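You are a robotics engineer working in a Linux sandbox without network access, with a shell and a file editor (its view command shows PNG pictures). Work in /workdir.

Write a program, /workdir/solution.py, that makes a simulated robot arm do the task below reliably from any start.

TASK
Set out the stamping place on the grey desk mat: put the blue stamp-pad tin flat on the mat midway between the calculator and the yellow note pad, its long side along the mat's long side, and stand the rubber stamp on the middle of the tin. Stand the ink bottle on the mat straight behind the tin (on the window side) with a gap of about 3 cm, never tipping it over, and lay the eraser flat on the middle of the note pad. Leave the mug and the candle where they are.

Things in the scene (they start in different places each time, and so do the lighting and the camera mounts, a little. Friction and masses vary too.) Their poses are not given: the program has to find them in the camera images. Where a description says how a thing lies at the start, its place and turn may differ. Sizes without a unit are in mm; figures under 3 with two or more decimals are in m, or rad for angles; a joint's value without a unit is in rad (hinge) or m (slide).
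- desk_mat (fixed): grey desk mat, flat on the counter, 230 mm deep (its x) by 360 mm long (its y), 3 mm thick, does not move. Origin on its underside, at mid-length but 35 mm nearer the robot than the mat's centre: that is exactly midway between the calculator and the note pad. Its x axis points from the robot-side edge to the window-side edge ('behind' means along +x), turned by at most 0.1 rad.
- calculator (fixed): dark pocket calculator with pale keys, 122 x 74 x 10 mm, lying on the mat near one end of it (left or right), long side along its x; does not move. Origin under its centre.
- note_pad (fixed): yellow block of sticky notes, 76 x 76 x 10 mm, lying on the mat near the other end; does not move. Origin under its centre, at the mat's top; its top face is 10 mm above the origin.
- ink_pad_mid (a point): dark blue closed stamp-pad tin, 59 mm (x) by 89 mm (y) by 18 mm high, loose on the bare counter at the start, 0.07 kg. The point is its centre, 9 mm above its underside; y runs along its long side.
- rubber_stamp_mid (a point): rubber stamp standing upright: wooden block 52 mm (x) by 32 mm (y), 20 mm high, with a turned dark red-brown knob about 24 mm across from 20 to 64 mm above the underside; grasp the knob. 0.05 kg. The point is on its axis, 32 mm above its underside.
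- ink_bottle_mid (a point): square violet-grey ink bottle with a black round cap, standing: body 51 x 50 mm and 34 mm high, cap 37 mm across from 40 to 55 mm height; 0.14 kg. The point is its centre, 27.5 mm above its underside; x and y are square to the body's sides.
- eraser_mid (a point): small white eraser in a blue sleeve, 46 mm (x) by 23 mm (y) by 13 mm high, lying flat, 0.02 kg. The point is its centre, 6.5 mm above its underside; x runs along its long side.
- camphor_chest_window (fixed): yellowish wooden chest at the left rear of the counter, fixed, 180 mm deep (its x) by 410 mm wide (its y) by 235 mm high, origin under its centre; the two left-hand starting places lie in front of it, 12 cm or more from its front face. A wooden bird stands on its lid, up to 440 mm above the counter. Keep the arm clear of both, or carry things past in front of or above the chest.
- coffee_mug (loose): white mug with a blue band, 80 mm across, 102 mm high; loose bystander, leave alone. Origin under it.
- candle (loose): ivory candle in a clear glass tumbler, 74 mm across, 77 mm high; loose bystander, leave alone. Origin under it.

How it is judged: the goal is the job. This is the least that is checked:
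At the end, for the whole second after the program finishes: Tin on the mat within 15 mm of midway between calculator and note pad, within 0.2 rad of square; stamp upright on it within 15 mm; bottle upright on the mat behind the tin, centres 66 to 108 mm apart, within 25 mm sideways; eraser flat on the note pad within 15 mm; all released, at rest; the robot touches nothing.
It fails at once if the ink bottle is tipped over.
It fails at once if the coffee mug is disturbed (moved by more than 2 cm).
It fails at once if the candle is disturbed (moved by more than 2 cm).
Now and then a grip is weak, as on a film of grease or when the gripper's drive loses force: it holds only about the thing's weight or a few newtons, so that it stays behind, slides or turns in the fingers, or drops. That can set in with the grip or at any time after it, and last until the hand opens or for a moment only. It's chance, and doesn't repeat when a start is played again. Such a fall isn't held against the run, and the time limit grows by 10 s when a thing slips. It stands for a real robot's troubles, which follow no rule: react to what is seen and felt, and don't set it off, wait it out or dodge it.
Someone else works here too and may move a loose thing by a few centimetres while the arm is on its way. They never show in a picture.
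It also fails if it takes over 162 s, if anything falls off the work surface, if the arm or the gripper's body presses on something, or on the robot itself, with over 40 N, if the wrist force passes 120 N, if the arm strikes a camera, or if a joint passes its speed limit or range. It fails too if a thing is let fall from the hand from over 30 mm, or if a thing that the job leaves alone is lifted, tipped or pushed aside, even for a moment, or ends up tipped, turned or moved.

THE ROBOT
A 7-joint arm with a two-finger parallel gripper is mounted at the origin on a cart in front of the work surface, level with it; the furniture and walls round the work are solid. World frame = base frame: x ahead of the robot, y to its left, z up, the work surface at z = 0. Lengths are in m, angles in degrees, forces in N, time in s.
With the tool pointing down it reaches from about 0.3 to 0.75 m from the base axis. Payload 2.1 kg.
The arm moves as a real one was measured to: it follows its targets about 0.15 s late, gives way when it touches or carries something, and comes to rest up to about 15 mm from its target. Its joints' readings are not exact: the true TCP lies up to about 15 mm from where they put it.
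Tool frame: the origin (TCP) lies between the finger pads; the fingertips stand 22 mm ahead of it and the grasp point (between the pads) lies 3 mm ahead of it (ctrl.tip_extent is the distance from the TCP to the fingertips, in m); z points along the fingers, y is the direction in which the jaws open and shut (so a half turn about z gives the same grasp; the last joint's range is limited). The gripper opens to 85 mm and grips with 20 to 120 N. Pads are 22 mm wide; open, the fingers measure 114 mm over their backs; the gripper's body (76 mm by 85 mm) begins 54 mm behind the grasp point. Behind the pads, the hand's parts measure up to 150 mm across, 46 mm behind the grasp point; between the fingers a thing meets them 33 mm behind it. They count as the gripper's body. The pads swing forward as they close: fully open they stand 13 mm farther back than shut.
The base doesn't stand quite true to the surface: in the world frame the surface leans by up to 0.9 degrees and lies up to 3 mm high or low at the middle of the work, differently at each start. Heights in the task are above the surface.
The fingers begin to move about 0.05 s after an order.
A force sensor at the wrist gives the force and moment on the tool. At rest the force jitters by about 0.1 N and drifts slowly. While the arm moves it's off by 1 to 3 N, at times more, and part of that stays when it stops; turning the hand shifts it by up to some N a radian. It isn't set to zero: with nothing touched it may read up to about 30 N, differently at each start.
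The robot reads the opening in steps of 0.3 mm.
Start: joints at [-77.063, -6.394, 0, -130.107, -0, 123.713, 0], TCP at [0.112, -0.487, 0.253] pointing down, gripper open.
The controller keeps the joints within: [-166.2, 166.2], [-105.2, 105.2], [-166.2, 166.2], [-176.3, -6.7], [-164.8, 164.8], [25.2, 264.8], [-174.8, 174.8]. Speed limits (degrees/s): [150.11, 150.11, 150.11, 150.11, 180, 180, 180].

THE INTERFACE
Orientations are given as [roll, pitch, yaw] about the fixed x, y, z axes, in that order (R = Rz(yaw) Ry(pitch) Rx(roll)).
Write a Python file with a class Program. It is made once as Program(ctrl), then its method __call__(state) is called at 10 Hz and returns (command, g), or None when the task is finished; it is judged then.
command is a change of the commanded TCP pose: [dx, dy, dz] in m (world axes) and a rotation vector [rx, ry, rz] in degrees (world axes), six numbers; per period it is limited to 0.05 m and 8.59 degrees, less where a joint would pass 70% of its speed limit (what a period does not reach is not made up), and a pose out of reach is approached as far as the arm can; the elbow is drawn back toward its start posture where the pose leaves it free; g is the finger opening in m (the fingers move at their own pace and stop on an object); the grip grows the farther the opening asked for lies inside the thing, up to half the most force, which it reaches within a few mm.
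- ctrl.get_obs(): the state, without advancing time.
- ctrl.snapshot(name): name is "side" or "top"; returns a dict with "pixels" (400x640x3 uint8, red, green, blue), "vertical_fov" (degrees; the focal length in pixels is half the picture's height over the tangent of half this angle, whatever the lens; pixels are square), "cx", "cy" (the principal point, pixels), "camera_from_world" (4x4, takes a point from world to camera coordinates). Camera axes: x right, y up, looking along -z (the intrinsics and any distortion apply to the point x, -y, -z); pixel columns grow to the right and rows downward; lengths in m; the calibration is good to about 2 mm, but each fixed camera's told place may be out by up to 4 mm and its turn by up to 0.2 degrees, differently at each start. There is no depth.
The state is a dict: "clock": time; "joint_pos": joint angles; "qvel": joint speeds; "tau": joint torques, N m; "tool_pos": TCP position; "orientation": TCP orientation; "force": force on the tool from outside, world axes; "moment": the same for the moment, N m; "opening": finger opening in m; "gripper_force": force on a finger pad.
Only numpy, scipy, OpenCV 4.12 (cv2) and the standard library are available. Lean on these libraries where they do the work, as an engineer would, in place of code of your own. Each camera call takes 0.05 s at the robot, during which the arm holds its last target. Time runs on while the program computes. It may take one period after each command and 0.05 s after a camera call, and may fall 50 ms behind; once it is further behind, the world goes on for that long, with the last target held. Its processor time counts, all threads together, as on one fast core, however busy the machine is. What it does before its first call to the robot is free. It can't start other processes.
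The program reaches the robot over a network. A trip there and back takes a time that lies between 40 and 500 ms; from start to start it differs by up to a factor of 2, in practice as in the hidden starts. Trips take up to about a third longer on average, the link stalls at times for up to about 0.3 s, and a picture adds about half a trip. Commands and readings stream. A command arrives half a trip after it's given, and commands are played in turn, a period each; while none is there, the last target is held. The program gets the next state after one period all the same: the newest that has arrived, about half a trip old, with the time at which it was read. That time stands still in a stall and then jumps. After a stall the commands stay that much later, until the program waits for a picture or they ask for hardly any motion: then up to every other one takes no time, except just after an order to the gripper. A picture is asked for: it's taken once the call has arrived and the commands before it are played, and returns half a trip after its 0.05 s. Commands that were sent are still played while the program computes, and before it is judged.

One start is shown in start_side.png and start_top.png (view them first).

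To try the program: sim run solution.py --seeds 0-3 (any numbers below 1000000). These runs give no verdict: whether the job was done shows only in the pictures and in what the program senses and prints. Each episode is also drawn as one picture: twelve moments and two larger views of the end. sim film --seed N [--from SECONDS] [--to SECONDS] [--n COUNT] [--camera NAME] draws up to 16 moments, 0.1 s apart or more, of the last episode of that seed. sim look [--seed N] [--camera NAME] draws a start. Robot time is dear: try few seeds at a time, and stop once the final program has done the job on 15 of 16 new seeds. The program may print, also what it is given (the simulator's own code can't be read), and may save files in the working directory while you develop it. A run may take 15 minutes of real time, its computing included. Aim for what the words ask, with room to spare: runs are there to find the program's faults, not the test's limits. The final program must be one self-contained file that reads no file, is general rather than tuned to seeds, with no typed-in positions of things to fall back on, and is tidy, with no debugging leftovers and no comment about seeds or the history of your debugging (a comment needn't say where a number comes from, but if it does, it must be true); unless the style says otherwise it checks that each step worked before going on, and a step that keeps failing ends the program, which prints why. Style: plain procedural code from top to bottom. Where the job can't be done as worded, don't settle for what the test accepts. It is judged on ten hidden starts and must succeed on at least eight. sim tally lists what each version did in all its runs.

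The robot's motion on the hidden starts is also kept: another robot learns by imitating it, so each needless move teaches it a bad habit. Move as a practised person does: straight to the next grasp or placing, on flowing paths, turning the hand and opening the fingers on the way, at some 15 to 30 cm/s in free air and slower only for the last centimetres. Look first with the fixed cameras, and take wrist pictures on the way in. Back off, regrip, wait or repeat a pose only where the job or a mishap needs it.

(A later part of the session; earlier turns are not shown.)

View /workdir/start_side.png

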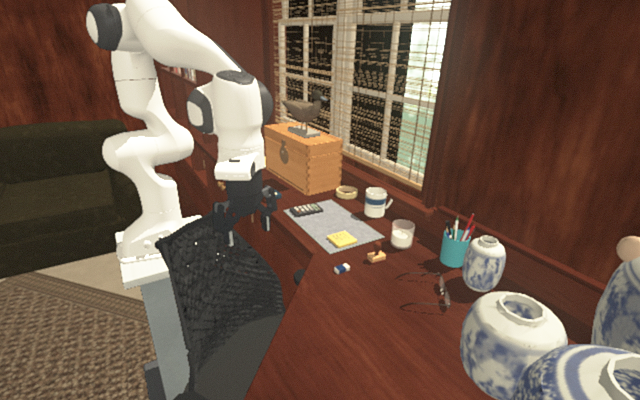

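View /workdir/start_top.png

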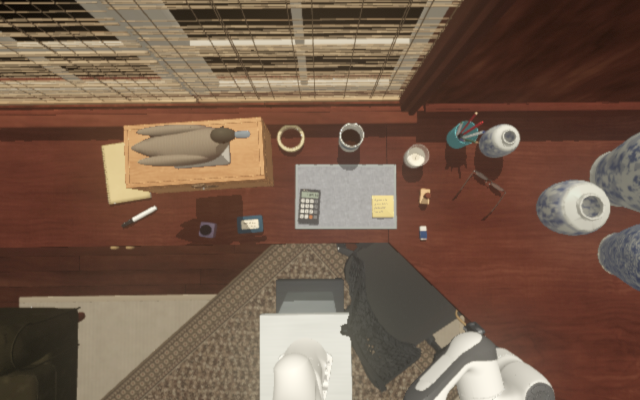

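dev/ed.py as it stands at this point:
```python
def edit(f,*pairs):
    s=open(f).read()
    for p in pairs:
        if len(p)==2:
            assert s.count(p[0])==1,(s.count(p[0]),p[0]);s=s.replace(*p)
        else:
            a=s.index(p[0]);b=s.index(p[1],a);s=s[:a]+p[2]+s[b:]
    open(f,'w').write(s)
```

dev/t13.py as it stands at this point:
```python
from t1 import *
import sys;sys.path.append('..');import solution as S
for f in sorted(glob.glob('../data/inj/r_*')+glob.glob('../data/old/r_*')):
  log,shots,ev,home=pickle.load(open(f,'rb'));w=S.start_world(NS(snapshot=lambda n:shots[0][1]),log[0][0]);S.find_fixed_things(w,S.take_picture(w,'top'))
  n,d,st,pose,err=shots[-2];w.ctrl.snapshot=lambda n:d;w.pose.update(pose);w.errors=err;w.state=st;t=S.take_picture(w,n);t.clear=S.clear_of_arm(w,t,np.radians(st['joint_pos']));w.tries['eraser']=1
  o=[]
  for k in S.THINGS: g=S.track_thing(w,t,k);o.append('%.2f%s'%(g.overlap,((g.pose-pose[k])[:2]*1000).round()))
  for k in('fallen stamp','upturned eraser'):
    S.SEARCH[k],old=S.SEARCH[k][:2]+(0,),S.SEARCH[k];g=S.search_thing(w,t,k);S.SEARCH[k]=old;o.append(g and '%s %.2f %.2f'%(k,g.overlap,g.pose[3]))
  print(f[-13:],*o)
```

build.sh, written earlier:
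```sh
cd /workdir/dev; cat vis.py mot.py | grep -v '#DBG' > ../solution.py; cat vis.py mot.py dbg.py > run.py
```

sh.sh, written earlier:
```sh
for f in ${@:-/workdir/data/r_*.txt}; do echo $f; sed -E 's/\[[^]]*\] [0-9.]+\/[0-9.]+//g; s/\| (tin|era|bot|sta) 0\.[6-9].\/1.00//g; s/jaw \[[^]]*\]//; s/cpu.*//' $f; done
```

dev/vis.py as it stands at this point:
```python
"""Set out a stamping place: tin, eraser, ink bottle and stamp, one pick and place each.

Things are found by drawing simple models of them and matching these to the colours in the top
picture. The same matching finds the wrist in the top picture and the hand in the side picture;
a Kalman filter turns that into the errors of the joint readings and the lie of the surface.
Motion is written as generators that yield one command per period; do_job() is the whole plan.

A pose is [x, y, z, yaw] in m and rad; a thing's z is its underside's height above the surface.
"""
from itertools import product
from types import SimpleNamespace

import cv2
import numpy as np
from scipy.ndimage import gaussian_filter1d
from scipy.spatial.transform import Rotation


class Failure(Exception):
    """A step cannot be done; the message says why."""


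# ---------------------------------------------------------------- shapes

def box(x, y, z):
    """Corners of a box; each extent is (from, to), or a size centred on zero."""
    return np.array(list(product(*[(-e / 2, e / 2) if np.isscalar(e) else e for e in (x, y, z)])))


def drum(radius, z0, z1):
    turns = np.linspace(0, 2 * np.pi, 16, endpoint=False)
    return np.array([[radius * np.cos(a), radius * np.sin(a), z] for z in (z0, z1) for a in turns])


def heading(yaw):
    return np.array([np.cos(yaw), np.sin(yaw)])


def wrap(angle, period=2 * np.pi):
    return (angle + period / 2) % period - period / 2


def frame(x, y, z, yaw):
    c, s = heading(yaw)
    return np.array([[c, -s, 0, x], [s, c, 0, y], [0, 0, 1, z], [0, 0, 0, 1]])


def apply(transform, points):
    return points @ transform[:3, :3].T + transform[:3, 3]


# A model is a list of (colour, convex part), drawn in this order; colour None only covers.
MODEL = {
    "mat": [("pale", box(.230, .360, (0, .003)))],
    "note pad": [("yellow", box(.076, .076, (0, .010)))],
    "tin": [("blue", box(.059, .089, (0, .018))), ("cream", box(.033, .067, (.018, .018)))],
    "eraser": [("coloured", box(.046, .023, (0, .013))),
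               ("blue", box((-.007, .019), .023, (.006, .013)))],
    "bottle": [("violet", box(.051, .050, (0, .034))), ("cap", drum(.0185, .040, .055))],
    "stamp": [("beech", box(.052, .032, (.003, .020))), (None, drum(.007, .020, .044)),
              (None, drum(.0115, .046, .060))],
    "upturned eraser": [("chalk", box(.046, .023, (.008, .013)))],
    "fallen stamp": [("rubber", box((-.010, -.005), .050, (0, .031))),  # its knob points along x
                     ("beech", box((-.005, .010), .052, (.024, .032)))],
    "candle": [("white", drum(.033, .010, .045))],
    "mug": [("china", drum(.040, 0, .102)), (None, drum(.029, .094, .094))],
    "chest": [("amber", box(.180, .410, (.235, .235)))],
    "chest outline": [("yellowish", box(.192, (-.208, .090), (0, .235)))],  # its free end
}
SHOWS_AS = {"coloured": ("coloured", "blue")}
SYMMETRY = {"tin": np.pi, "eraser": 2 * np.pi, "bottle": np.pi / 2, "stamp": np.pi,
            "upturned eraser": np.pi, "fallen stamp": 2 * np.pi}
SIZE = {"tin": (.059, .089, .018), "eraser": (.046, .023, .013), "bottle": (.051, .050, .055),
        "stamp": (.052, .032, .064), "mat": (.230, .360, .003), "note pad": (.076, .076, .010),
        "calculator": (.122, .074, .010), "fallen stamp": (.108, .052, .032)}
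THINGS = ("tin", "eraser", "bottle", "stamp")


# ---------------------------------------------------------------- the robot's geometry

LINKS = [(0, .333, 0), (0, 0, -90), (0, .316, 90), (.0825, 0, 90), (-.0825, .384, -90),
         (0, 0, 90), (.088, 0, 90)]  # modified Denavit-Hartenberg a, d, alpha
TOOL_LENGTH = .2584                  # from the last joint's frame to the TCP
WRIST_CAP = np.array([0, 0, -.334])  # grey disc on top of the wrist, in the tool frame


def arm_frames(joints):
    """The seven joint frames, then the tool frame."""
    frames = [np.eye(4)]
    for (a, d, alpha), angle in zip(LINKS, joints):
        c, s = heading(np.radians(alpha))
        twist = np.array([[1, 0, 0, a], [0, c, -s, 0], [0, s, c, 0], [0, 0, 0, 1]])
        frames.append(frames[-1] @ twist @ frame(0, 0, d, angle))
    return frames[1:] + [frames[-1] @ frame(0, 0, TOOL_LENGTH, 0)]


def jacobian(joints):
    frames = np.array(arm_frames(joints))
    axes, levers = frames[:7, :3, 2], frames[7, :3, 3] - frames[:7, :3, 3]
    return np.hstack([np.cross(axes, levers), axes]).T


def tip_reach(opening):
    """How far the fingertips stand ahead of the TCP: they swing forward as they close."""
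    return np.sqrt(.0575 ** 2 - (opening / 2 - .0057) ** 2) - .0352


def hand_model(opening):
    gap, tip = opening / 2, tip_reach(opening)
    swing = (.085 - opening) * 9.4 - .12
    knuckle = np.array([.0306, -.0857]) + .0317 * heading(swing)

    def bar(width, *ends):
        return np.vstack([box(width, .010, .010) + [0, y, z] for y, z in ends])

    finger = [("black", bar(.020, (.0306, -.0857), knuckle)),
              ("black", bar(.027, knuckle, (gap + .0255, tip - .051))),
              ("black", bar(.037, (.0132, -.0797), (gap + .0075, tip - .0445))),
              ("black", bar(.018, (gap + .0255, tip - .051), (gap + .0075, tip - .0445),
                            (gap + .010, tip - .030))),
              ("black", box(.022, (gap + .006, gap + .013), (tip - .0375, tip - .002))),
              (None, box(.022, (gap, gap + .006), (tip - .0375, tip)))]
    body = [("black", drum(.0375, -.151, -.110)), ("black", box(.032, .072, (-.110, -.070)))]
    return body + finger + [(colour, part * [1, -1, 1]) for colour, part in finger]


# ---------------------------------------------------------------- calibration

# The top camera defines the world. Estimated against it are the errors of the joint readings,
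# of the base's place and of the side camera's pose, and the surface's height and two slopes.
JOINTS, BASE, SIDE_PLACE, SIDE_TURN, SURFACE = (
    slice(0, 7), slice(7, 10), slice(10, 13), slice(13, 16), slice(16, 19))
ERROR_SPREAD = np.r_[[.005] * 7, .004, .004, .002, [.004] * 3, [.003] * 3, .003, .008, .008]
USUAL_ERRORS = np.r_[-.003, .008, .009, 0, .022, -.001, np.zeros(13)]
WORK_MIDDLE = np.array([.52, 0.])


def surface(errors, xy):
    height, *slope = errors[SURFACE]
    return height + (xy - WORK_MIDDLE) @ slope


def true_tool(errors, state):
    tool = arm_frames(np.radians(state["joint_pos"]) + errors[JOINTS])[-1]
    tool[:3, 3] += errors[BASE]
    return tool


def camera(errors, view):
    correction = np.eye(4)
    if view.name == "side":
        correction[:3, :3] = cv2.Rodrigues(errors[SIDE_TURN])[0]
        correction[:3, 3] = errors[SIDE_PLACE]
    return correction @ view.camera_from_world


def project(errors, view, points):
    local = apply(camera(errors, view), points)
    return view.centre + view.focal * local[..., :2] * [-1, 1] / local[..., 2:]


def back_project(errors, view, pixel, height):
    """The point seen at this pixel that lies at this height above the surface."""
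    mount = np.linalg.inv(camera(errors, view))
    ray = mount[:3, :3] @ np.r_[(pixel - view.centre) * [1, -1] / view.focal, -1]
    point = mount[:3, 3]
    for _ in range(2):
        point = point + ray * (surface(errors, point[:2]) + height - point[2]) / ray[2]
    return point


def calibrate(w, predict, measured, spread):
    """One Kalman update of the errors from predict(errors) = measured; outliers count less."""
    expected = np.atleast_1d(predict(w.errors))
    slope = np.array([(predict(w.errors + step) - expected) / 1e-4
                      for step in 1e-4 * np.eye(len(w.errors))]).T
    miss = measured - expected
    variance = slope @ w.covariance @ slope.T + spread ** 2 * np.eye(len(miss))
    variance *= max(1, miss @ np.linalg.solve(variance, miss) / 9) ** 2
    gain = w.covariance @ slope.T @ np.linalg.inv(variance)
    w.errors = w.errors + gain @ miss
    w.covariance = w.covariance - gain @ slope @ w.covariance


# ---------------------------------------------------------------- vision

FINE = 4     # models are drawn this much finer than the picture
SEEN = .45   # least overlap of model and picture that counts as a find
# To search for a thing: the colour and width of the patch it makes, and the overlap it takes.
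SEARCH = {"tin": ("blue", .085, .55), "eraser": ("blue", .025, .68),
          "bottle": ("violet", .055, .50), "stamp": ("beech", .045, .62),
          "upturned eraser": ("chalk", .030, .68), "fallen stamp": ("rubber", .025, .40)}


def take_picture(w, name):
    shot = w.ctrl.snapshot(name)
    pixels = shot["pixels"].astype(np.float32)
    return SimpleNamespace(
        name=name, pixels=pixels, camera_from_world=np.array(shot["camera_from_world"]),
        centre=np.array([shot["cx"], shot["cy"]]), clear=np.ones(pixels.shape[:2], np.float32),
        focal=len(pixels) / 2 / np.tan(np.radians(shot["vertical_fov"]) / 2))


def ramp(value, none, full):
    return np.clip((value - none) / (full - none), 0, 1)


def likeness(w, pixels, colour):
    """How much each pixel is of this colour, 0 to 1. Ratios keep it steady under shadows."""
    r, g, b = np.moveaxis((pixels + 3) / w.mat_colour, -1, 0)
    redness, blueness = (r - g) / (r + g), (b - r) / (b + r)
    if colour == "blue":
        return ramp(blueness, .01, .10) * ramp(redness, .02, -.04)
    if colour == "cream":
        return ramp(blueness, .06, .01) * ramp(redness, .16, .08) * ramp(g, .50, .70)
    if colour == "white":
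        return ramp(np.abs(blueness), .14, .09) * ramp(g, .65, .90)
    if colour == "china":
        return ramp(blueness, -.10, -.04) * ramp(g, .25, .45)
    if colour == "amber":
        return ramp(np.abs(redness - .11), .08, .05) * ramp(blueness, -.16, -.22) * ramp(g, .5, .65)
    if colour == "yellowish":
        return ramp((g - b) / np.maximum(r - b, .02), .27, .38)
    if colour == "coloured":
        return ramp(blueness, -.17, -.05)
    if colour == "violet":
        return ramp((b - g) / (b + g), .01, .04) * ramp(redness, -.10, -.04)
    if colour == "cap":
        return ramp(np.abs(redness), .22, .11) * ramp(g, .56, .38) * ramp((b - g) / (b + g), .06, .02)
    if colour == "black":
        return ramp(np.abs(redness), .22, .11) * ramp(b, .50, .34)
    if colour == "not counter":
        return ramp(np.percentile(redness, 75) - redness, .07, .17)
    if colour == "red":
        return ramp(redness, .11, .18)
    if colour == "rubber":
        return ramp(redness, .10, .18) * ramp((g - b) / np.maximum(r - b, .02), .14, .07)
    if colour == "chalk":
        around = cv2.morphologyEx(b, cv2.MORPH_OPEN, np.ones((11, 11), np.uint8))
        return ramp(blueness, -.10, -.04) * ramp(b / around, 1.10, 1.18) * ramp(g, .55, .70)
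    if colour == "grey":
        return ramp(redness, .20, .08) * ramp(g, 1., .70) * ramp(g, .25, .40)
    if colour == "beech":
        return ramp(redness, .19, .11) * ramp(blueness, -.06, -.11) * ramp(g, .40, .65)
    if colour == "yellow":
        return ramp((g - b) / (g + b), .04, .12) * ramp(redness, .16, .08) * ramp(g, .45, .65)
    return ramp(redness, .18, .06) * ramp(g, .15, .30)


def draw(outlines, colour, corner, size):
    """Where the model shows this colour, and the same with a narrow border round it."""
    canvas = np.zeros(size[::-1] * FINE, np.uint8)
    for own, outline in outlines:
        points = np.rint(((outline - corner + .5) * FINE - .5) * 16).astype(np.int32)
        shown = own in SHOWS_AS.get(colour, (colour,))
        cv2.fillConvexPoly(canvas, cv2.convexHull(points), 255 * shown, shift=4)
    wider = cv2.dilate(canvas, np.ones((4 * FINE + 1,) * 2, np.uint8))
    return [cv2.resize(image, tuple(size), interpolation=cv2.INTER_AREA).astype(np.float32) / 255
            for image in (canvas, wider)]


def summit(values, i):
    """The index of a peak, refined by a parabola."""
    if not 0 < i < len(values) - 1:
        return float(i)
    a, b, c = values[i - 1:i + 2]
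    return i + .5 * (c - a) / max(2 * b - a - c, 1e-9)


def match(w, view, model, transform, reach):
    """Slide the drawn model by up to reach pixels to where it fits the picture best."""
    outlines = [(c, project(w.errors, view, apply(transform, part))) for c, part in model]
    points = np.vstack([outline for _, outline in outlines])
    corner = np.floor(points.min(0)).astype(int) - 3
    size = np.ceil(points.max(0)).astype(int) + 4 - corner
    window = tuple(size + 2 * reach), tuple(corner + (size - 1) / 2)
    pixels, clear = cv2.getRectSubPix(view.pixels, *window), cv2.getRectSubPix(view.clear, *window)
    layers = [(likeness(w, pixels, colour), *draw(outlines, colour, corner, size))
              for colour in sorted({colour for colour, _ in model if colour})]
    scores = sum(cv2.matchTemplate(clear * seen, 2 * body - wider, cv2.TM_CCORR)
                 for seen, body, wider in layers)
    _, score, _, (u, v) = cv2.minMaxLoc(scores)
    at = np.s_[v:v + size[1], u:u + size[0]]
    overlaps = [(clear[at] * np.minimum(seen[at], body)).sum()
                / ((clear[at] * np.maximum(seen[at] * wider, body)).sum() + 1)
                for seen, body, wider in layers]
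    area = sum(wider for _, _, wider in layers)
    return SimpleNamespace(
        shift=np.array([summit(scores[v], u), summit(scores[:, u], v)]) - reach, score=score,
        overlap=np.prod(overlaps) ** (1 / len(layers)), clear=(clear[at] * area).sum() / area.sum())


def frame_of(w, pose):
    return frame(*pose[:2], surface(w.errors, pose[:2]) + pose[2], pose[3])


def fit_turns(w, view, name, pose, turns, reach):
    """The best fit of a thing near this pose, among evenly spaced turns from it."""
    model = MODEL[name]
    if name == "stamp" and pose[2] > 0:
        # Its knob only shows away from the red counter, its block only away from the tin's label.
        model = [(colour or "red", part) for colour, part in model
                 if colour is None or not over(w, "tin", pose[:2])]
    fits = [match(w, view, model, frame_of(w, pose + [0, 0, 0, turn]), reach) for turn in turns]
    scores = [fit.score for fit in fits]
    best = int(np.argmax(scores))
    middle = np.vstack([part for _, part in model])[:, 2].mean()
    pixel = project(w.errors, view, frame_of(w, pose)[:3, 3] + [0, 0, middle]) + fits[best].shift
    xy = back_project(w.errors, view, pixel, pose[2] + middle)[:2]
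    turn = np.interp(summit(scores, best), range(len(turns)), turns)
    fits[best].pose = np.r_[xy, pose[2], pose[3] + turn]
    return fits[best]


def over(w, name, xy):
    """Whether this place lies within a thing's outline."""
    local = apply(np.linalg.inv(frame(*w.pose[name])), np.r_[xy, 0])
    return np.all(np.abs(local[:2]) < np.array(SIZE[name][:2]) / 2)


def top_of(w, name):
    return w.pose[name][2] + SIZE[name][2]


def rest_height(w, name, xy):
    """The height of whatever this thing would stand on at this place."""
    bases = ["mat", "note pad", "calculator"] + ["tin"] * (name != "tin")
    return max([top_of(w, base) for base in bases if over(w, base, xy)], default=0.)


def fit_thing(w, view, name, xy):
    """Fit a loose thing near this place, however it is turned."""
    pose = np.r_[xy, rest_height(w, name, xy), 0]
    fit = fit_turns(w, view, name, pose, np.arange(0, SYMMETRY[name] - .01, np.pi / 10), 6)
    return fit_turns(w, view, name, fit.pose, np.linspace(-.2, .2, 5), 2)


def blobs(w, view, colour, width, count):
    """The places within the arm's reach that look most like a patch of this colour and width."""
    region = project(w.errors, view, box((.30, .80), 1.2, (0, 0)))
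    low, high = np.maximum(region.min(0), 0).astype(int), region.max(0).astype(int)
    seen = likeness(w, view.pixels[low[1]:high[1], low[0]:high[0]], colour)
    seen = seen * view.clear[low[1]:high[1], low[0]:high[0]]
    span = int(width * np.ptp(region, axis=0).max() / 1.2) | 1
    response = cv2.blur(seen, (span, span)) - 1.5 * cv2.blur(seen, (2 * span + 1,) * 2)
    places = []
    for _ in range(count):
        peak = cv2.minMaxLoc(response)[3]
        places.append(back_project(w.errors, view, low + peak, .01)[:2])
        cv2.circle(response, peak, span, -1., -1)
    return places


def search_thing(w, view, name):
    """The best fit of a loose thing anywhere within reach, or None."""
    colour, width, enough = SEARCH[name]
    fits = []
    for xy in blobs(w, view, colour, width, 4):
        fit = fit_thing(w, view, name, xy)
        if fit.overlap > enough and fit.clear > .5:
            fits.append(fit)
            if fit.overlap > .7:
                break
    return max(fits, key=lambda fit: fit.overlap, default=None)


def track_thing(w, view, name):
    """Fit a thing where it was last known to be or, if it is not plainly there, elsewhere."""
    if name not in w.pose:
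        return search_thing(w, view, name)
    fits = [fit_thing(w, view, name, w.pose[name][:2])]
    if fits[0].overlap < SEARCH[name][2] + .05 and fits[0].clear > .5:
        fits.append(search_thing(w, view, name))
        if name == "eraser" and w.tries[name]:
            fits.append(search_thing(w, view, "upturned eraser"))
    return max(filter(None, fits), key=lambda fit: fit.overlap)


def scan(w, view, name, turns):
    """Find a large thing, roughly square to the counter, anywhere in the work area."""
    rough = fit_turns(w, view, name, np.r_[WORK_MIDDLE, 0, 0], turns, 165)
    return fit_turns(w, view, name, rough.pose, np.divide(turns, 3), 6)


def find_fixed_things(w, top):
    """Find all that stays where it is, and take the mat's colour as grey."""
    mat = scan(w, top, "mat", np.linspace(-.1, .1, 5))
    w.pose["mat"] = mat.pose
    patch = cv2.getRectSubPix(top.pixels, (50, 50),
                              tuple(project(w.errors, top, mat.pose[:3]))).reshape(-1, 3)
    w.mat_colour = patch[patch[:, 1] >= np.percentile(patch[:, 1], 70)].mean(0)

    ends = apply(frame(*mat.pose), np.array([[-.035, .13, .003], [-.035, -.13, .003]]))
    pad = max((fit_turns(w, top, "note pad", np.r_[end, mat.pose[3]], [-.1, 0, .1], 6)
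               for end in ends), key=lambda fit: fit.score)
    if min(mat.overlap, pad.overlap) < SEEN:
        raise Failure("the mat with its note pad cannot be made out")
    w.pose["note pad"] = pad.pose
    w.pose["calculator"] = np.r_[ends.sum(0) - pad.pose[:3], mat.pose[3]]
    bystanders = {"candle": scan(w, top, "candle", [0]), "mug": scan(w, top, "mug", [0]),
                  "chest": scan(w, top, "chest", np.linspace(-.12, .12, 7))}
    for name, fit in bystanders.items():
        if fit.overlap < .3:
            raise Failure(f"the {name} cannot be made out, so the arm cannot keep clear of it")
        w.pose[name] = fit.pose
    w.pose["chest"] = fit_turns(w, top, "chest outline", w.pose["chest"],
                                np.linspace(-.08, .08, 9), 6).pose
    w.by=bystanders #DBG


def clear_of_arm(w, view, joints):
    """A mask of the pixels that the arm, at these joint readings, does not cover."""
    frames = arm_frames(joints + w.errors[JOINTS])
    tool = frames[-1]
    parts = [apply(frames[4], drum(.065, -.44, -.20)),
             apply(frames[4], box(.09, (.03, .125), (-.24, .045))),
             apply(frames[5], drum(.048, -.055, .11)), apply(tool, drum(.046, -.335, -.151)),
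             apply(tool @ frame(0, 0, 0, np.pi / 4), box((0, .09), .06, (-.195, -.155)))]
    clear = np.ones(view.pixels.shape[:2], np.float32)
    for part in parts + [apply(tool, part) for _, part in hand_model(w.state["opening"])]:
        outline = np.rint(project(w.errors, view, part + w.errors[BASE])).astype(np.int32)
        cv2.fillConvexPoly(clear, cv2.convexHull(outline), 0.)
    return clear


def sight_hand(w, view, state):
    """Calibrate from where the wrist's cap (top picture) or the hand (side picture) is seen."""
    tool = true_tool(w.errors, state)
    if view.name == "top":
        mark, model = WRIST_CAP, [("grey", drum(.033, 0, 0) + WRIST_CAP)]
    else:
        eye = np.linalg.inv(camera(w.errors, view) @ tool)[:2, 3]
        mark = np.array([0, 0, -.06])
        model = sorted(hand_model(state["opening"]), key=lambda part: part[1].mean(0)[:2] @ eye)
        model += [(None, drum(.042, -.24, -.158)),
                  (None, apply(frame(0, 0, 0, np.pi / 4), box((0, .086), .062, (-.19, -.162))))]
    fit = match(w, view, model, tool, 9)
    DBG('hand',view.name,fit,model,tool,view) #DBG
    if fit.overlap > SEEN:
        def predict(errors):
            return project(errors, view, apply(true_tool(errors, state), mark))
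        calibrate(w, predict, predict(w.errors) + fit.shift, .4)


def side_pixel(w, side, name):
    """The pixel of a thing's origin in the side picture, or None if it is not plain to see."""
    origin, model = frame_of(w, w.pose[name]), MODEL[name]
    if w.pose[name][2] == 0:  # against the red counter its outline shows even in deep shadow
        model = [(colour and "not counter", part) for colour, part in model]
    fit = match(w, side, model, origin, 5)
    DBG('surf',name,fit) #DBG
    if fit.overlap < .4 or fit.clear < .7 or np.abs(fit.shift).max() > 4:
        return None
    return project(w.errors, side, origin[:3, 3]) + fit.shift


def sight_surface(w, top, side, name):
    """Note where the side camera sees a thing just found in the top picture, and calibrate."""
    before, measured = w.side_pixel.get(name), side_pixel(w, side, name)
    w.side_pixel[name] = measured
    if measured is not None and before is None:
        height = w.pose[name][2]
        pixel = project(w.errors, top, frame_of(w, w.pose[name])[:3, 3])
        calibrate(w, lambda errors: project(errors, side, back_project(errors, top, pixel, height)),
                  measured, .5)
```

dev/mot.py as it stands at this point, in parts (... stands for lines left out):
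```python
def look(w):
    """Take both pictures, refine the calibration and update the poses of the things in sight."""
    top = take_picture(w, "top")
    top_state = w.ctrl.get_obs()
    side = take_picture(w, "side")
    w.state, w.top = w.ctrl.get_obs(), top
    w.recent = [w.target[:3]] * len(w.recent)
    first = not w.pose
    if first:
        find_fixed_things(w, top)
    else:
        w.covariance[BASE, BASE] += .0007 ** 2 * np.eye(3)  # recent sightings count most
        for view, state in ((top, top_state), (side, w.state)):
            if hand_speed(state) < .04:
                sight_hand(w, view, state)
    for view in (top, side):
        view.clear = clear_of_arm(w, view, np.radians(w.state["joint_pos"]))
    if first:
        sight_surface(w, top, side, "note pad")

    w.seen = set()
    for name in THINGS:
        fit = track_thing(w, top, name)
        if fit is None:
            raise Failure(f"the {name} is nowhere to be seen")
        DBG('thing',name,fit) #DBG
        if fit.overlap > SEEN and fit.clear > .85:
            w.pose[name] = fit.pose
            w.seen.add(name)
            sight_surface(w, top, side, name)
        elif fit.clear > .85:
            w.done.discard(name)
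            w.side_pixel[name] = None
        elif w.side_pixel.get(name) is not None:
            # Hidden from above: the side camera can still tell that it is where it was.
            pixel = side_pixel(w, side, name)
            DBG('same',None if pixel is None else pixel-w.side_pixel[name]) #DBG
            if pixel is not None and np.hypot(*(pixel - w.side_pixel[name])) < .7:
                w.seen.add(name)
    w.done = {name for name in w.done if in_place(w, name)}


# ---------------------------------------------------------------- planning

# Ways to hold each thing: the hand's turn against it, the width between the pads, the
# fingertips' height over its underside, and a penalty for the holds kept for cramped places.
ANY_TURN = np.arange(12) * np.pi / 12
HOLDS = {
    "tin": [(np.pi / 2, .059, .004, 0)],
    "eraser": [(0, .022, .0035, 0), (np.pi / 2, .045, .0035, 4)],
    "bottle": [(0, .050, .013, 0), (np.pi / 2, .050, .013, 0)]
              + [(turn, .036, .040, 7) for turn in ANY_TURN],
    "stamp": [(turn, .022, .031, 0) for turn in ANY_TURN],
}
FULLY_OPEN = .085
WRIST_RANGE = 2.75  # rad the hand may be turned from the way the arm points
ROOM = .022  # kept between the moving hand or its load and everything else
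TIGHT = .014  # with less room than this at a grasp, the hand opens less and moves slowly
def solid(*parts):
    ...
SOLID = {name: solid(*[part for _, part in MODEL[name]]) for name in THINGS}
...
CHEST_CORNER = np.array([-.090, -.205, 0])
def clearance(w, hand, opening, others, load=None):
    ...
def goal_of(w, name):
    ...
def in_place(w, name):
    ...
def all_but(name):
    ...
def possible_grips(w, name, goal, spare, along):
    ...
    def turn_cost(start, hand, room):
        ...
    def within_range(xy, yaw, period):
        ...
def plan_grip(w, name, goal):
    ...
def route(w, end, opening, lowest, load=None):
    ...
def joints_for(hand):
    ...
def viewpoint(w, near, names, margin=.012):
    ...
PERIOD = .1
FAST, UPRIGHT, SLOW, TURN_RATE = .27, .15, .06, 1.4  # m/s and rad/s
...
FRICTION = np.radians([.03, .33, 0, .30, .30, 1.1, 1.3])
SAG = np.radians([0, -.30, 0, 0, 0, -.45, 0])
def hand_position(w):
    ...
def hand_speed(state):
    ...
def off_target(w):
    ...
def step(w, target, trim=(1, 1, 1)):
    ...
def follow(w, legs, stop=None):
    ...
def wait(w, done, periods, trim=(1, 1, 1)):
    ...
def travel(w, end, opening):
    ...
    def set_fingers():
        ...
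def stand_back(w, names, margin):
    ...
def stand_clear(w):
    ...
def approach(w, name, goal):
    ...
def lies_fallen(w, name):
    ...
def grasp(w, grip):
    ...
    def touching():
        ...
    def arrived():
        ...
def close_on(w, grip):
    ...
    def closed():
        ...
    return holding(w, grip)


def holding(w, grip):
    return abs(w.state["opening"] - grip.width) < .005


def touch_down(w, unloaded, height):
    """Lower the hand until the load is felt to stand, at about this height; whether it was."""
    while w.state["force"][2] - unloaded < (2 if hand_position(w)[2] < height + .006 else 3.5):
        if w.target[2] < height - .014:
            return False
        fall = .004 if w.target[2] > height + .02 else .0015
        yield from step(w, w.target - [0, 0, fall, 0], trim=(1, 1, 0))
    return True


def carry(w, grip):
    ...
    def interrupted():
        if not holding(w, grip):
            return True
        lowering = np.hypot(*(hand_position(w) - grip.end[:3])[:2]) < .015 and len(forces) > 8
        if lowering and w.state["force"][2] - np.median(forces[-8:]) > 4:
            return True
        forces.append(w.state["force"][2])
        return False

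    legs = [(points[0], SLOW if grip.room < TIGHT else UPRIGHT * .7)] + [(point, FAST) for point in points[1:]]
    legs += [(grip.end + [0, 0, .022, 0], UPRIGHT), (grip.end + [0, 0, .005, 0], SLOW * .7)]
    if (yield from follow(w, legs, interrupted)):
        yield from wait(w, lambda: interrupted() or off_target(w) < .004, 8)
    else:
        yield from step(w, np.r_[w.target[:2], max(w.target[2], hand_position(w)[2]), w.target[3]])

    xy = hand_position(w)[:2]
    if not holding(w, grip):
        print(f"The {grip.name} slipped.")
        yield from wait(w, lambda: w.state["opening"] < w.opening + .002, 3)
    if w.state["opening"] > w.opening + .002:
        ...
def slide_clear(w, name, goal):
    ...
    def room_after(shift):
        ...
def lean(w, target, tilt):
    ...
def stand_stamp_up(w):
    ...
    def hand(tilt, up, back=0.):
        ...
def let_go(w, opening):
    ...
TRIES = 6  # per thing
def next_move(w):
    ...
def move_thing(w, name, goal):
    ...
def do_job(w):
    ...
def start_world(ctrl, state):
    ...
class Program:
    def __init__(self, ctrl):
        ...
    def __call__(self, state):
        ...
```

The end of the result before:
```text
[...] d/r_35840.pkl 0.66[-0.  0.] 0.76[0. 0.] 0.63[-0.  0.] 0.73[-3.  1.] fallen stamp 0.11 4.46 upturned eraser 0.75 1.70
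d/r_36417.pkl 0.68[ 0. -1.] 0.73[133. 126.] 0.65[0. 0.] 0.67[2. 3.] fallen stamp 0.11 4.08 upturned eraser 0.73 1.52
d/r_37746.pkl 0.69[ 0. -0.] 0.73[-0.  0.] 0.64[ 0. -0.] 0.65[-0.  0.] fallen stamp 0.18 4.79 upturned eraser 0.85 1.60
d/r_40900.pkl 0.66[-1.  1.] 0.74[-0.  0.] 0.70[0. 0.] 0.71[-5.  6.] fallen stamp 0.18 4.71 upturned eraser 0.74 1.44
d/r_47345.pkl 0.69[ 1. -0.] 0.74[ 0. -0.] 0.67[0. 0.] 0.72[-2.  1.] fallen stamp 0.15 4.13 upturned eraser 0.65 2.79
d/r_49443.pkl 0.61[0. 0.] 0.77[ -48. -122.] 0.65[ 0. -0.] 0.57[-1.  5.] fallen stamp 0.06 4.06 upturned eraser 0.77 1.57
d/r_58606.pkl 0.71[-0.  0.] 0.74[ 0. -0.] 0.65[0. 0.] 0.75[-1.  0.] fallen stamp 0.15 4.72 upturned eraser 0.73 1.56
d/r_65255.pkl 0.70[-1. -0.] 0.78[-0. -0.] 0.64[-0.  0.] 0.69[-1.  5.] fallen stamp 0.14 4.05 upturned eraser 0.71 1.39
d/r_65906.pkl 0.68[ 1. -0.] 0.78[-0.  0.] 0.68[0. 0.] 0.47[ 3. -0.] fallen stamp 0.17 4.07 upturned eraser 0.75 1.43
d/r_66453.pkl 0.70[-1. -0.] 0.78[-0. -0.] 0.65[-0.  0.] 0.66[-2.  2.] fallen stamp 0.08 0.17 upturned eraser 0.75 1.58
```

```bash
cd /workdir/dev; python3 - <<'E'
from ed import edit
edit('vis.py',
('''    if colour == "blue":''','''    hue = (g - b) / np.maximum(r - b, .02)  # of warm colours: 0 is red, 1 is yellow
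    if colour == "blue":'''),
('ramp(redness, .11, .18)','ramp(redness, .08, .15) * ramp(hue, .48, .36)'),
('ramp((g - b) / np.maximum(r - b, .02), .14, .07)','ramp(hue, .18, .11)'),
('ramp((g - b) / np.maximum(r - b, .02), .27, .38)','ramp(hue, .27, .38)'),
('''    if fits[0].overlap < SEARCH''','def scan','''    if fits[0].overlap < .68 and fits[0].clear > .5:
        fits.append(search_thing(w, view, name))
        if name == "eraser" and w.tries[name] and fits[0].overlap < SEEN:
            fits.append(search_thing(w, without_white_things(w, view), "upturned eraser"))
    return max(filter(None, fits), key=lambda fit: fit.overlap)


def without_white_things(w, view):
    """The picture with those things masked that could pass for the eraser's white underside."""
    clear = view.clear.copy()
    for name in ("tin", "calculator", "candle", "mug", "chest"):
        part = box(*SIZE[name]) if name in SIZE else MODEL[name][0][1]
        outline = project(w.errors, view, apply(frame_of(w, w.pose[name]), part))
        cv2.fillConvexPoly(clear, cv2.convexHull(np.rint(outline).astype(np.int32)), 0.)
    return SimpleNamespace(**{**vars(view), "clear": clear})


'''),('("rubber", .025, .40)','("rubber", .025, .33)'))
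edit('mot.py',('''for turn in ANY_TURN],
}''','''for turn in ANY_TURN],
    "fallen stamp": [(0, .052, .006, 0)],
}'''))
E
sh build.sh; python3 t13.py
```

```text
j/r_26637.pkl 0.84[-0.  0.] 0.72[0. 0.] 0.64[ 0. -0.] 0.09[ -7. -22.] fallen stamp 0.75 1.59 upturned eraser 0.70 1.56
j/r_30269.pkl 0.84[-0.  0.] 0.89[ 21. -75.] 0.67[-0.  0.] 0.00[28. 27.] fallen stamp 0.67 4.49 upturned eraser 0.89 0.28
j/r_33547.pkl 0.69[ 0. -0.] 0.72[0. 0.] 0.63[0. 0.] 0.54[-3. -2.] fallen stamp 0.13 4.15 upturned eraser 0.77 1.54
j/r_40422.pkl 0.68[ 0. -0.] 0.86[-3. -1.] 0.65[0. 0.] 0.63[-0.  0.] fallen stamp 0.09 4.96 upturned eraser 0.82 1.58
d/r_27144.pkl 0.63[ 1. -0.] 0.70[0. 0.] 0.70[-0. -0.] 0.65[2. 1.] fallen stamp 0.15 4.69 upturned eraser 0.72 1.49
d/r_27207.pkl 0.68[ 1. -0.] 0.77[-0. -0.] 0.68[ 0. -0.] 0.67[ 3. -1.] fallen stamp 0.13 4.85 upturned eraser 0.76 2.73
d/r_27682.pkl 0.66[-1.  1.] 0.73[ 0. -0.] 0.68[-0. -0.] 0.64[-3.  6.] fallen stamp 0.15 4.18 upturned eraser 0.62 -0.02
d/r_34505.pkl 0.69[ 0. -1.] 0.80[ 0. -0.] 0.64[ 0. -0.] 0.67[-0.  4.] fallen stamp 0.30 2.19 upturned eraser 0.71 1.69
d/r_35778.pkl 0.70[ 1. -0.] 0.76[-0. -0.] 0.62[0. 0.] 0.67[5. 3.] fallen stamp 0.16 4.20 upturned eraser 0.75 1.44
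d/r_35840.pkl 0.66[-0.  0.] 0.76[0. 0.] 0.63[-0.  0.] 0.72[-3.  1.] fallen stamp 0.10 4.47 upturned eraser 0.75 1.70
d/r_36417.pkl 0.68[ 0. -1.] 0.72[ 0. -0.] 0.65[-0.  0.] 0.63[2. 2.] fallen stamp 0.10 4.09 upturned eraser 0.73 1.52
d/r_37746.pkl 0.69[ 0. -0.] 0.73[-0.  0.] 0.64[ 0. -0.] 0.62[0. 0.] fallen stamp 0.19 4.81 upturned eraser 0.85 1.60
d/r_40900.pkl 0.66[-1.  1.] 0.74[-0.  0.] 0.70[0. 0.] 0.69[-5.  5.] fallen stamp 0.17 4.70 upturned eraser 0.74 1.44
d/r_47345.pkl 0.69[ 1. -0.] 0.74[ 0. -0.] 0.67[0. 0.] 0.70[-2.  1.] fallen stamp 0.15 4.14 upturned eraser 0.65 2.79
d/r_49443.pkl 0.61[0. 0.] 0.72[ 0. -0.] 0.65[ 0. -0.] 0.60[-1.  5.] fallen stamp 0.06 4.06 upturned eraser 0.77 1.57
d/r_58606.pkl 0.71[-0.  0.] 0.74[ 0. -0.] 0.65[0. 0.] 0.70[-1.  0.] fallen stamp 0.15 4.70 upturned eraser 0.73 1.56
d/r_65255.pkl 0.70[-1. -0.] 0.78[-0. -0.] 0.64[-0.  0.] 0.64[-0.  4.] fallen stamp 0.15 4.06 upturned eraser 0.71 1.39
d/r_65906.pkl 0.68[ 1. -0.] 0.78[-0.  0.] 0.68[0. 0.] 0.58[3. 0.] fallen stamp 0.19 4.09 upturned eraser 0.75 1.43
d/r_66453.pkl 0.70[-1. -0.] 0.78[-0. -0.] 0.65[-0.  0.] 0.65[-2.  2.] fallen stamp 0.04 0.10 upturned eraser 0.75 1.58
```

```bash
cd /workdir/dev; python3 - <<'E'
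from ed import edit
edit('vis.py',('.025, .33)','.025, .42)'),('(.003, .020)','(.005, .020)'))
edit('mot.py',('''        yield from wait(w, lambda: w.state["opening"] < w.opening + .002, 3)
    if w.state["opening"] > w.opening + .002:''','''        yield from wait(w, lambda: hand_empty(w) or w.state["gripper_force"] > 5, 8)
    if not hand_empty(w):'''),
('def touch_down','''def hand_empty(w):
    return w.state["opening"] < w.opening + .002


def touch_down'''))
E
sh build.sh; cat run.py inj.py > force.py; cd ..; rm data/r_*; sim run dev/force.py --seeds 17-19; sh dev/sh.sh | grep -v closed| cut -c1-150 | awk '$1>40||/work/'
```

```text
seed 17: ran (105.61 s, 3.06 s of it while the program computed)
  peaks (forces smoothed over 0.04 s; joint_speed as a share of its limit): {'wrist_N': 12.19, 'joint_speed': 0.51}
  printed:
    inject tin 6 10.1
    The tin slipped.
    inject eraser 9 27.7
    The eraser slipped.
    inject bottle 11 50.5
    inject stamp 7 60.3
    The stamp slipped.
    The stamp lies on its side.
    The fallen stamp slipped.
    The stamp lies on its side.
    The fingers did not close on the stamp as planned.
    The fingers did not close on the stamp as planned.
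    The fingers did not close on the stamp as planned.
    Stopped: the stamp is not in place after 6 tries.
    30269 tin [ 3.  -3.4] eraser [-0.1  1.5] bottle [-2.5  0.3] stamp [-76.  336.1] yaw 0.006
seed 18: ran (93.73 s, 2.16 s of it while the program computed)
  peaks (forces smoothed over 0.04 s; joint_speed as a share of its limit): {'wrist_N': 12.29, 'joint_speed': 0.57}; upsets: ['ink_pad was moved 35 mm at 5.6 s']
  printed:
    inject tin 6 11.2
    The tin slipped.
    inject eraser 16 28.9
    The eraser slipped.
    inject bottle 12 35.6
    The bottle slipped.
    inject stamp 8 51.2
    The stamp slipped.
    The stamp lies on its side.
    inject fallen stamp 17 62.9
    The stamp lies on its side.
    The stamping place is set out.
    26637 tin [3.1 1.2] eraser [0.7 7. ] bottle [3.1 1.7] stamp [-4.5  4.5] yaw 0.012
seed 19: ran (53.89 s, 1.4 s of it while the program computed)
  peaks (forces smoothed over 0.04 s; joint_speed as a share of its limit): {'wrist_N': 15.64, 'joint_speed': 0.56}
  printed:
    inject tin 17 8.9
    The tin slipped.
    inject eraser 12 26.1
    The eraser slipped.
    A finger came down on the eraser.
    A finger came down on the eraser.
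    A finger came down on the eraser.
    A finger came down on the eraser.
    A finger came down on the eraser.
    Stopped: the eraser is not in place after 6 tries.
    35179 tin [2.8 0.3] eraser [-20.2 -71.5] bottle [-158.5  455.8] stamp [-84.2 306.4] yaw -0.018
seed 17 drawn, picture: /workdir/pics/film_35_17.png
seed 18 drawn, picture: /workdir/pics/film_35_18.png
seed 19 drawn, picture: /workdir/pics/film_35_19.png
3 run
/workdir/data/r_26637.txt
41.3 arrive bottle [ 526.3 -352.6   32.    76.9] [-0.5 -0.5  1.7] F 0.0 room 34 mis [ -2.8 -12.8   5.3]
45.1 placed [0.7 0.6 0.7] F 2.7 op 49.5 yaw 0.7
48.4 top [-0. -0.] 0.86 | side [ 0.2 -0.1] 0.76 | <<seen-hand [2.5 1.1]  >>| sta 0.01/0.33same [-0.1  0.1] 
49.8 arrive stamp [468.7 192.   53.1  -1.7] [-2.7 -0.3 -0.2] F -0.2 room 42 mis [ 4.4 -7.7  7.2]
51.9 placed [-37.  207.9  28. ] F 1.2 op 4.1 yaw -16.1
54.1 top [ 0.6 -0.1] 0.85 | side [ 0.4 -0.4] 0.73 || sta 0.06/1.00 
55.5 top [ 0.2 -0.2] 0.84 | side [-0.1 -0.1] 0.76 || sta 0.09/1.00 
57.4 top [ 0.6 -0.2] 0.76 | side [-0.2 -0.1] 0.77 || sta 0.09/1.00 
60.7 arrive fallen stamp [483.4 219.3  24.6  89.1] [1.  0.8 2.4] F 0.0 room 20 mis [ 4.4 -5.4  7.1]
63.5 placed [2.1 0.1 5.4] F 10.0 op 50.2 yaw 0.6
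65.8 top [-0.3  0. ] 0.88 | side [ 0.1 -0.3] 0.77 || sta 0.38/1.00 
83.8 top [-0.  -0.1] 0.88 | side [ 0.2 -0.2] 0.77 | <<seen-hand [-24.1 117.6]  >> 
85.7 arrive stamp [474.1 184.   53.1  91.2] [-2.3 -0.1  1.1] F 0.5 room 32 mis [ 3.8 -6.1  5.9]
89.7 placed [-0.7  1.2  1.5] F 5.2 op 20.0 yaw 0.8
92.2 top [-0.5  0.3] 0.83 | side [-0.   0.6] 0.78 || sta 0.57/1.00 <<seen-hand [-4.1  3.3]  >> 
/workdir/data/r_30269.txt
42.1 placed [-0.9  0.5 -0.4] F 2.5 op 21.0 yaw -0.4
46.0 top [0.5 0. ] 0.78 | side [-0.2  0.6] 0.70 | <<seen-hand [0.8 0.9]  >> 
48.7 arrive bottle [500.8 170.5  32.  -11.5] [-1.2 -0.8  2. ] F 0.2 room 19 mis [ 9.3 -5.5  7.5]
53.3 placed [-0.2  0.3  0.3] F 3.5 op 49.8 yaw 0.4
57.6 top [-0.7 -0.1] 0.90 | side [ 0.4 -0.5] 0.76 | <<seen-hand [-2.3  0.1]  >>| sta 0.00/0.05same [ 0. -0.] 
59.1 arrive stamp [ 456.9 -524.6   53.1    4.7] [-2.   2.   0.3] F 0.1 room 146 mis [ -1.9 -10.3   1.8]
61.0 placed [ -50.  -293.8   31. ] F 0.7 op 4.1 yaw 8.8
63.1 top [0.3 0.2] 0.91 | side [-0.4 -0. ] 0.74 || sta 0.00/0.90 
64.6 top [0.2 0. ] 0.91 | side [-0.3 -0.1] 0.76 || sta 0.00/1.00 
67.0 top [-0.8 -0.2] 0.81 | side [ 0.5 -0. ] 0.73 || sta 0.00/1.00 
71.9 arrive fallen stamp [ 448.7 -563.    24.6   63.5] [ 0.1 -1.1  2.1] F -0.1 room 164 mis [ -1.9 -10.6   0.6]
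73.5 placed [  -6.6 -718.2   42.2] F 1.0 op 33.9 yaw -1.5
75.9 top [-0.2  0.2] 0.90 | side [0.5 0.4] 0.76 || sta 0.15/1.00 
78.7 arrive fallen stamp [ 454.7 -566.4   24.6   58.9] [ 1.8 -1.8 -0.1] F 0.2 room 162 mis [ -2.  -10.5   1.3]
84.4 placed [ 0.6 -0.5  0.1] F 6.3 op 50.9 yaw 0.1
86.8 top [-0.   0.1] 0.86 | side [0.1 0.1] 0.70 || sta 0.53/0.98 <<seen-hand [-26.2 630.1]  >> 
88.7 arrive stamp [466.1 192.5  53.1  91. ] [-1.6  0.5  1.2] F 0.2 room 36 mis [ 8.8 -6.1  9.7]
92.3 top [ 0.3 -0.3] 0.84 | side [ 0.1 -0.2] 0.72 || sta 0.53/1.00 
94.6 arrive stamp [466.2 192.6  53.1  91.1] [-2.8 -0.7 -0.4] F 0.5 room 36 mis [ 8.6 -5.6 10.6]
98.4 top [ 0.1 -0.1] 0.84 | side [ 0.  -0.1] 0.73 || sta 0.53/1.00 
100.4 arrive stamp [466.2 192.4  53.1  90.8] [-0.9 -0.1  0.9] F 0.2 room 36 mis [ 8.7 -5.4 11.4]
104.0 top [ 0. -0.] 0.84 | side [-0.  0.] 0.72 || sta 0.53/1.00 
/workdir/data/r_35179.txt
40.2 arrive eraser [ 504.1 -298.8   25.6   -7.2] [-0.3  0.9  5.4] F 6.8 room 103 mis [ -1.8 -11.1   0.6]
42.0 top [-0.1 -0.1] 0.87 | side [-0.3 -0.1] 0.75 | 
43.7 arrive eraser [ 504.1 -298.9   25.6   -7.2] [-0.3  1.   5.9] F 8.2 room 103 mis [ -1.8 -11.3   0.1]
45.5 top [ 0.1 -0.1] 0.87 | side [-0.3  0. ] 0.75 | 
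47.2 arrive eraser [ 504.1 -298.9   25.6   -7.4] [-0.3  1.1  6.1] F 7.6 room 103 mis [ -1.6 -11.4  -0. ]
48.9 top [ 0.2 -0.5] 0.87 | side [-0.4  0.1] 0.75 | 
50.6 arrive eraser [ 504.1 -298.9   25.6   -7.3] [-0.4  1.1  6.1] F 8.0 room 103 mis [ -1.7 -11.2  -0. ]
52.5 top [ 0. -0.] 0.88 | side [-0.2  0. ] 0.75 |
```

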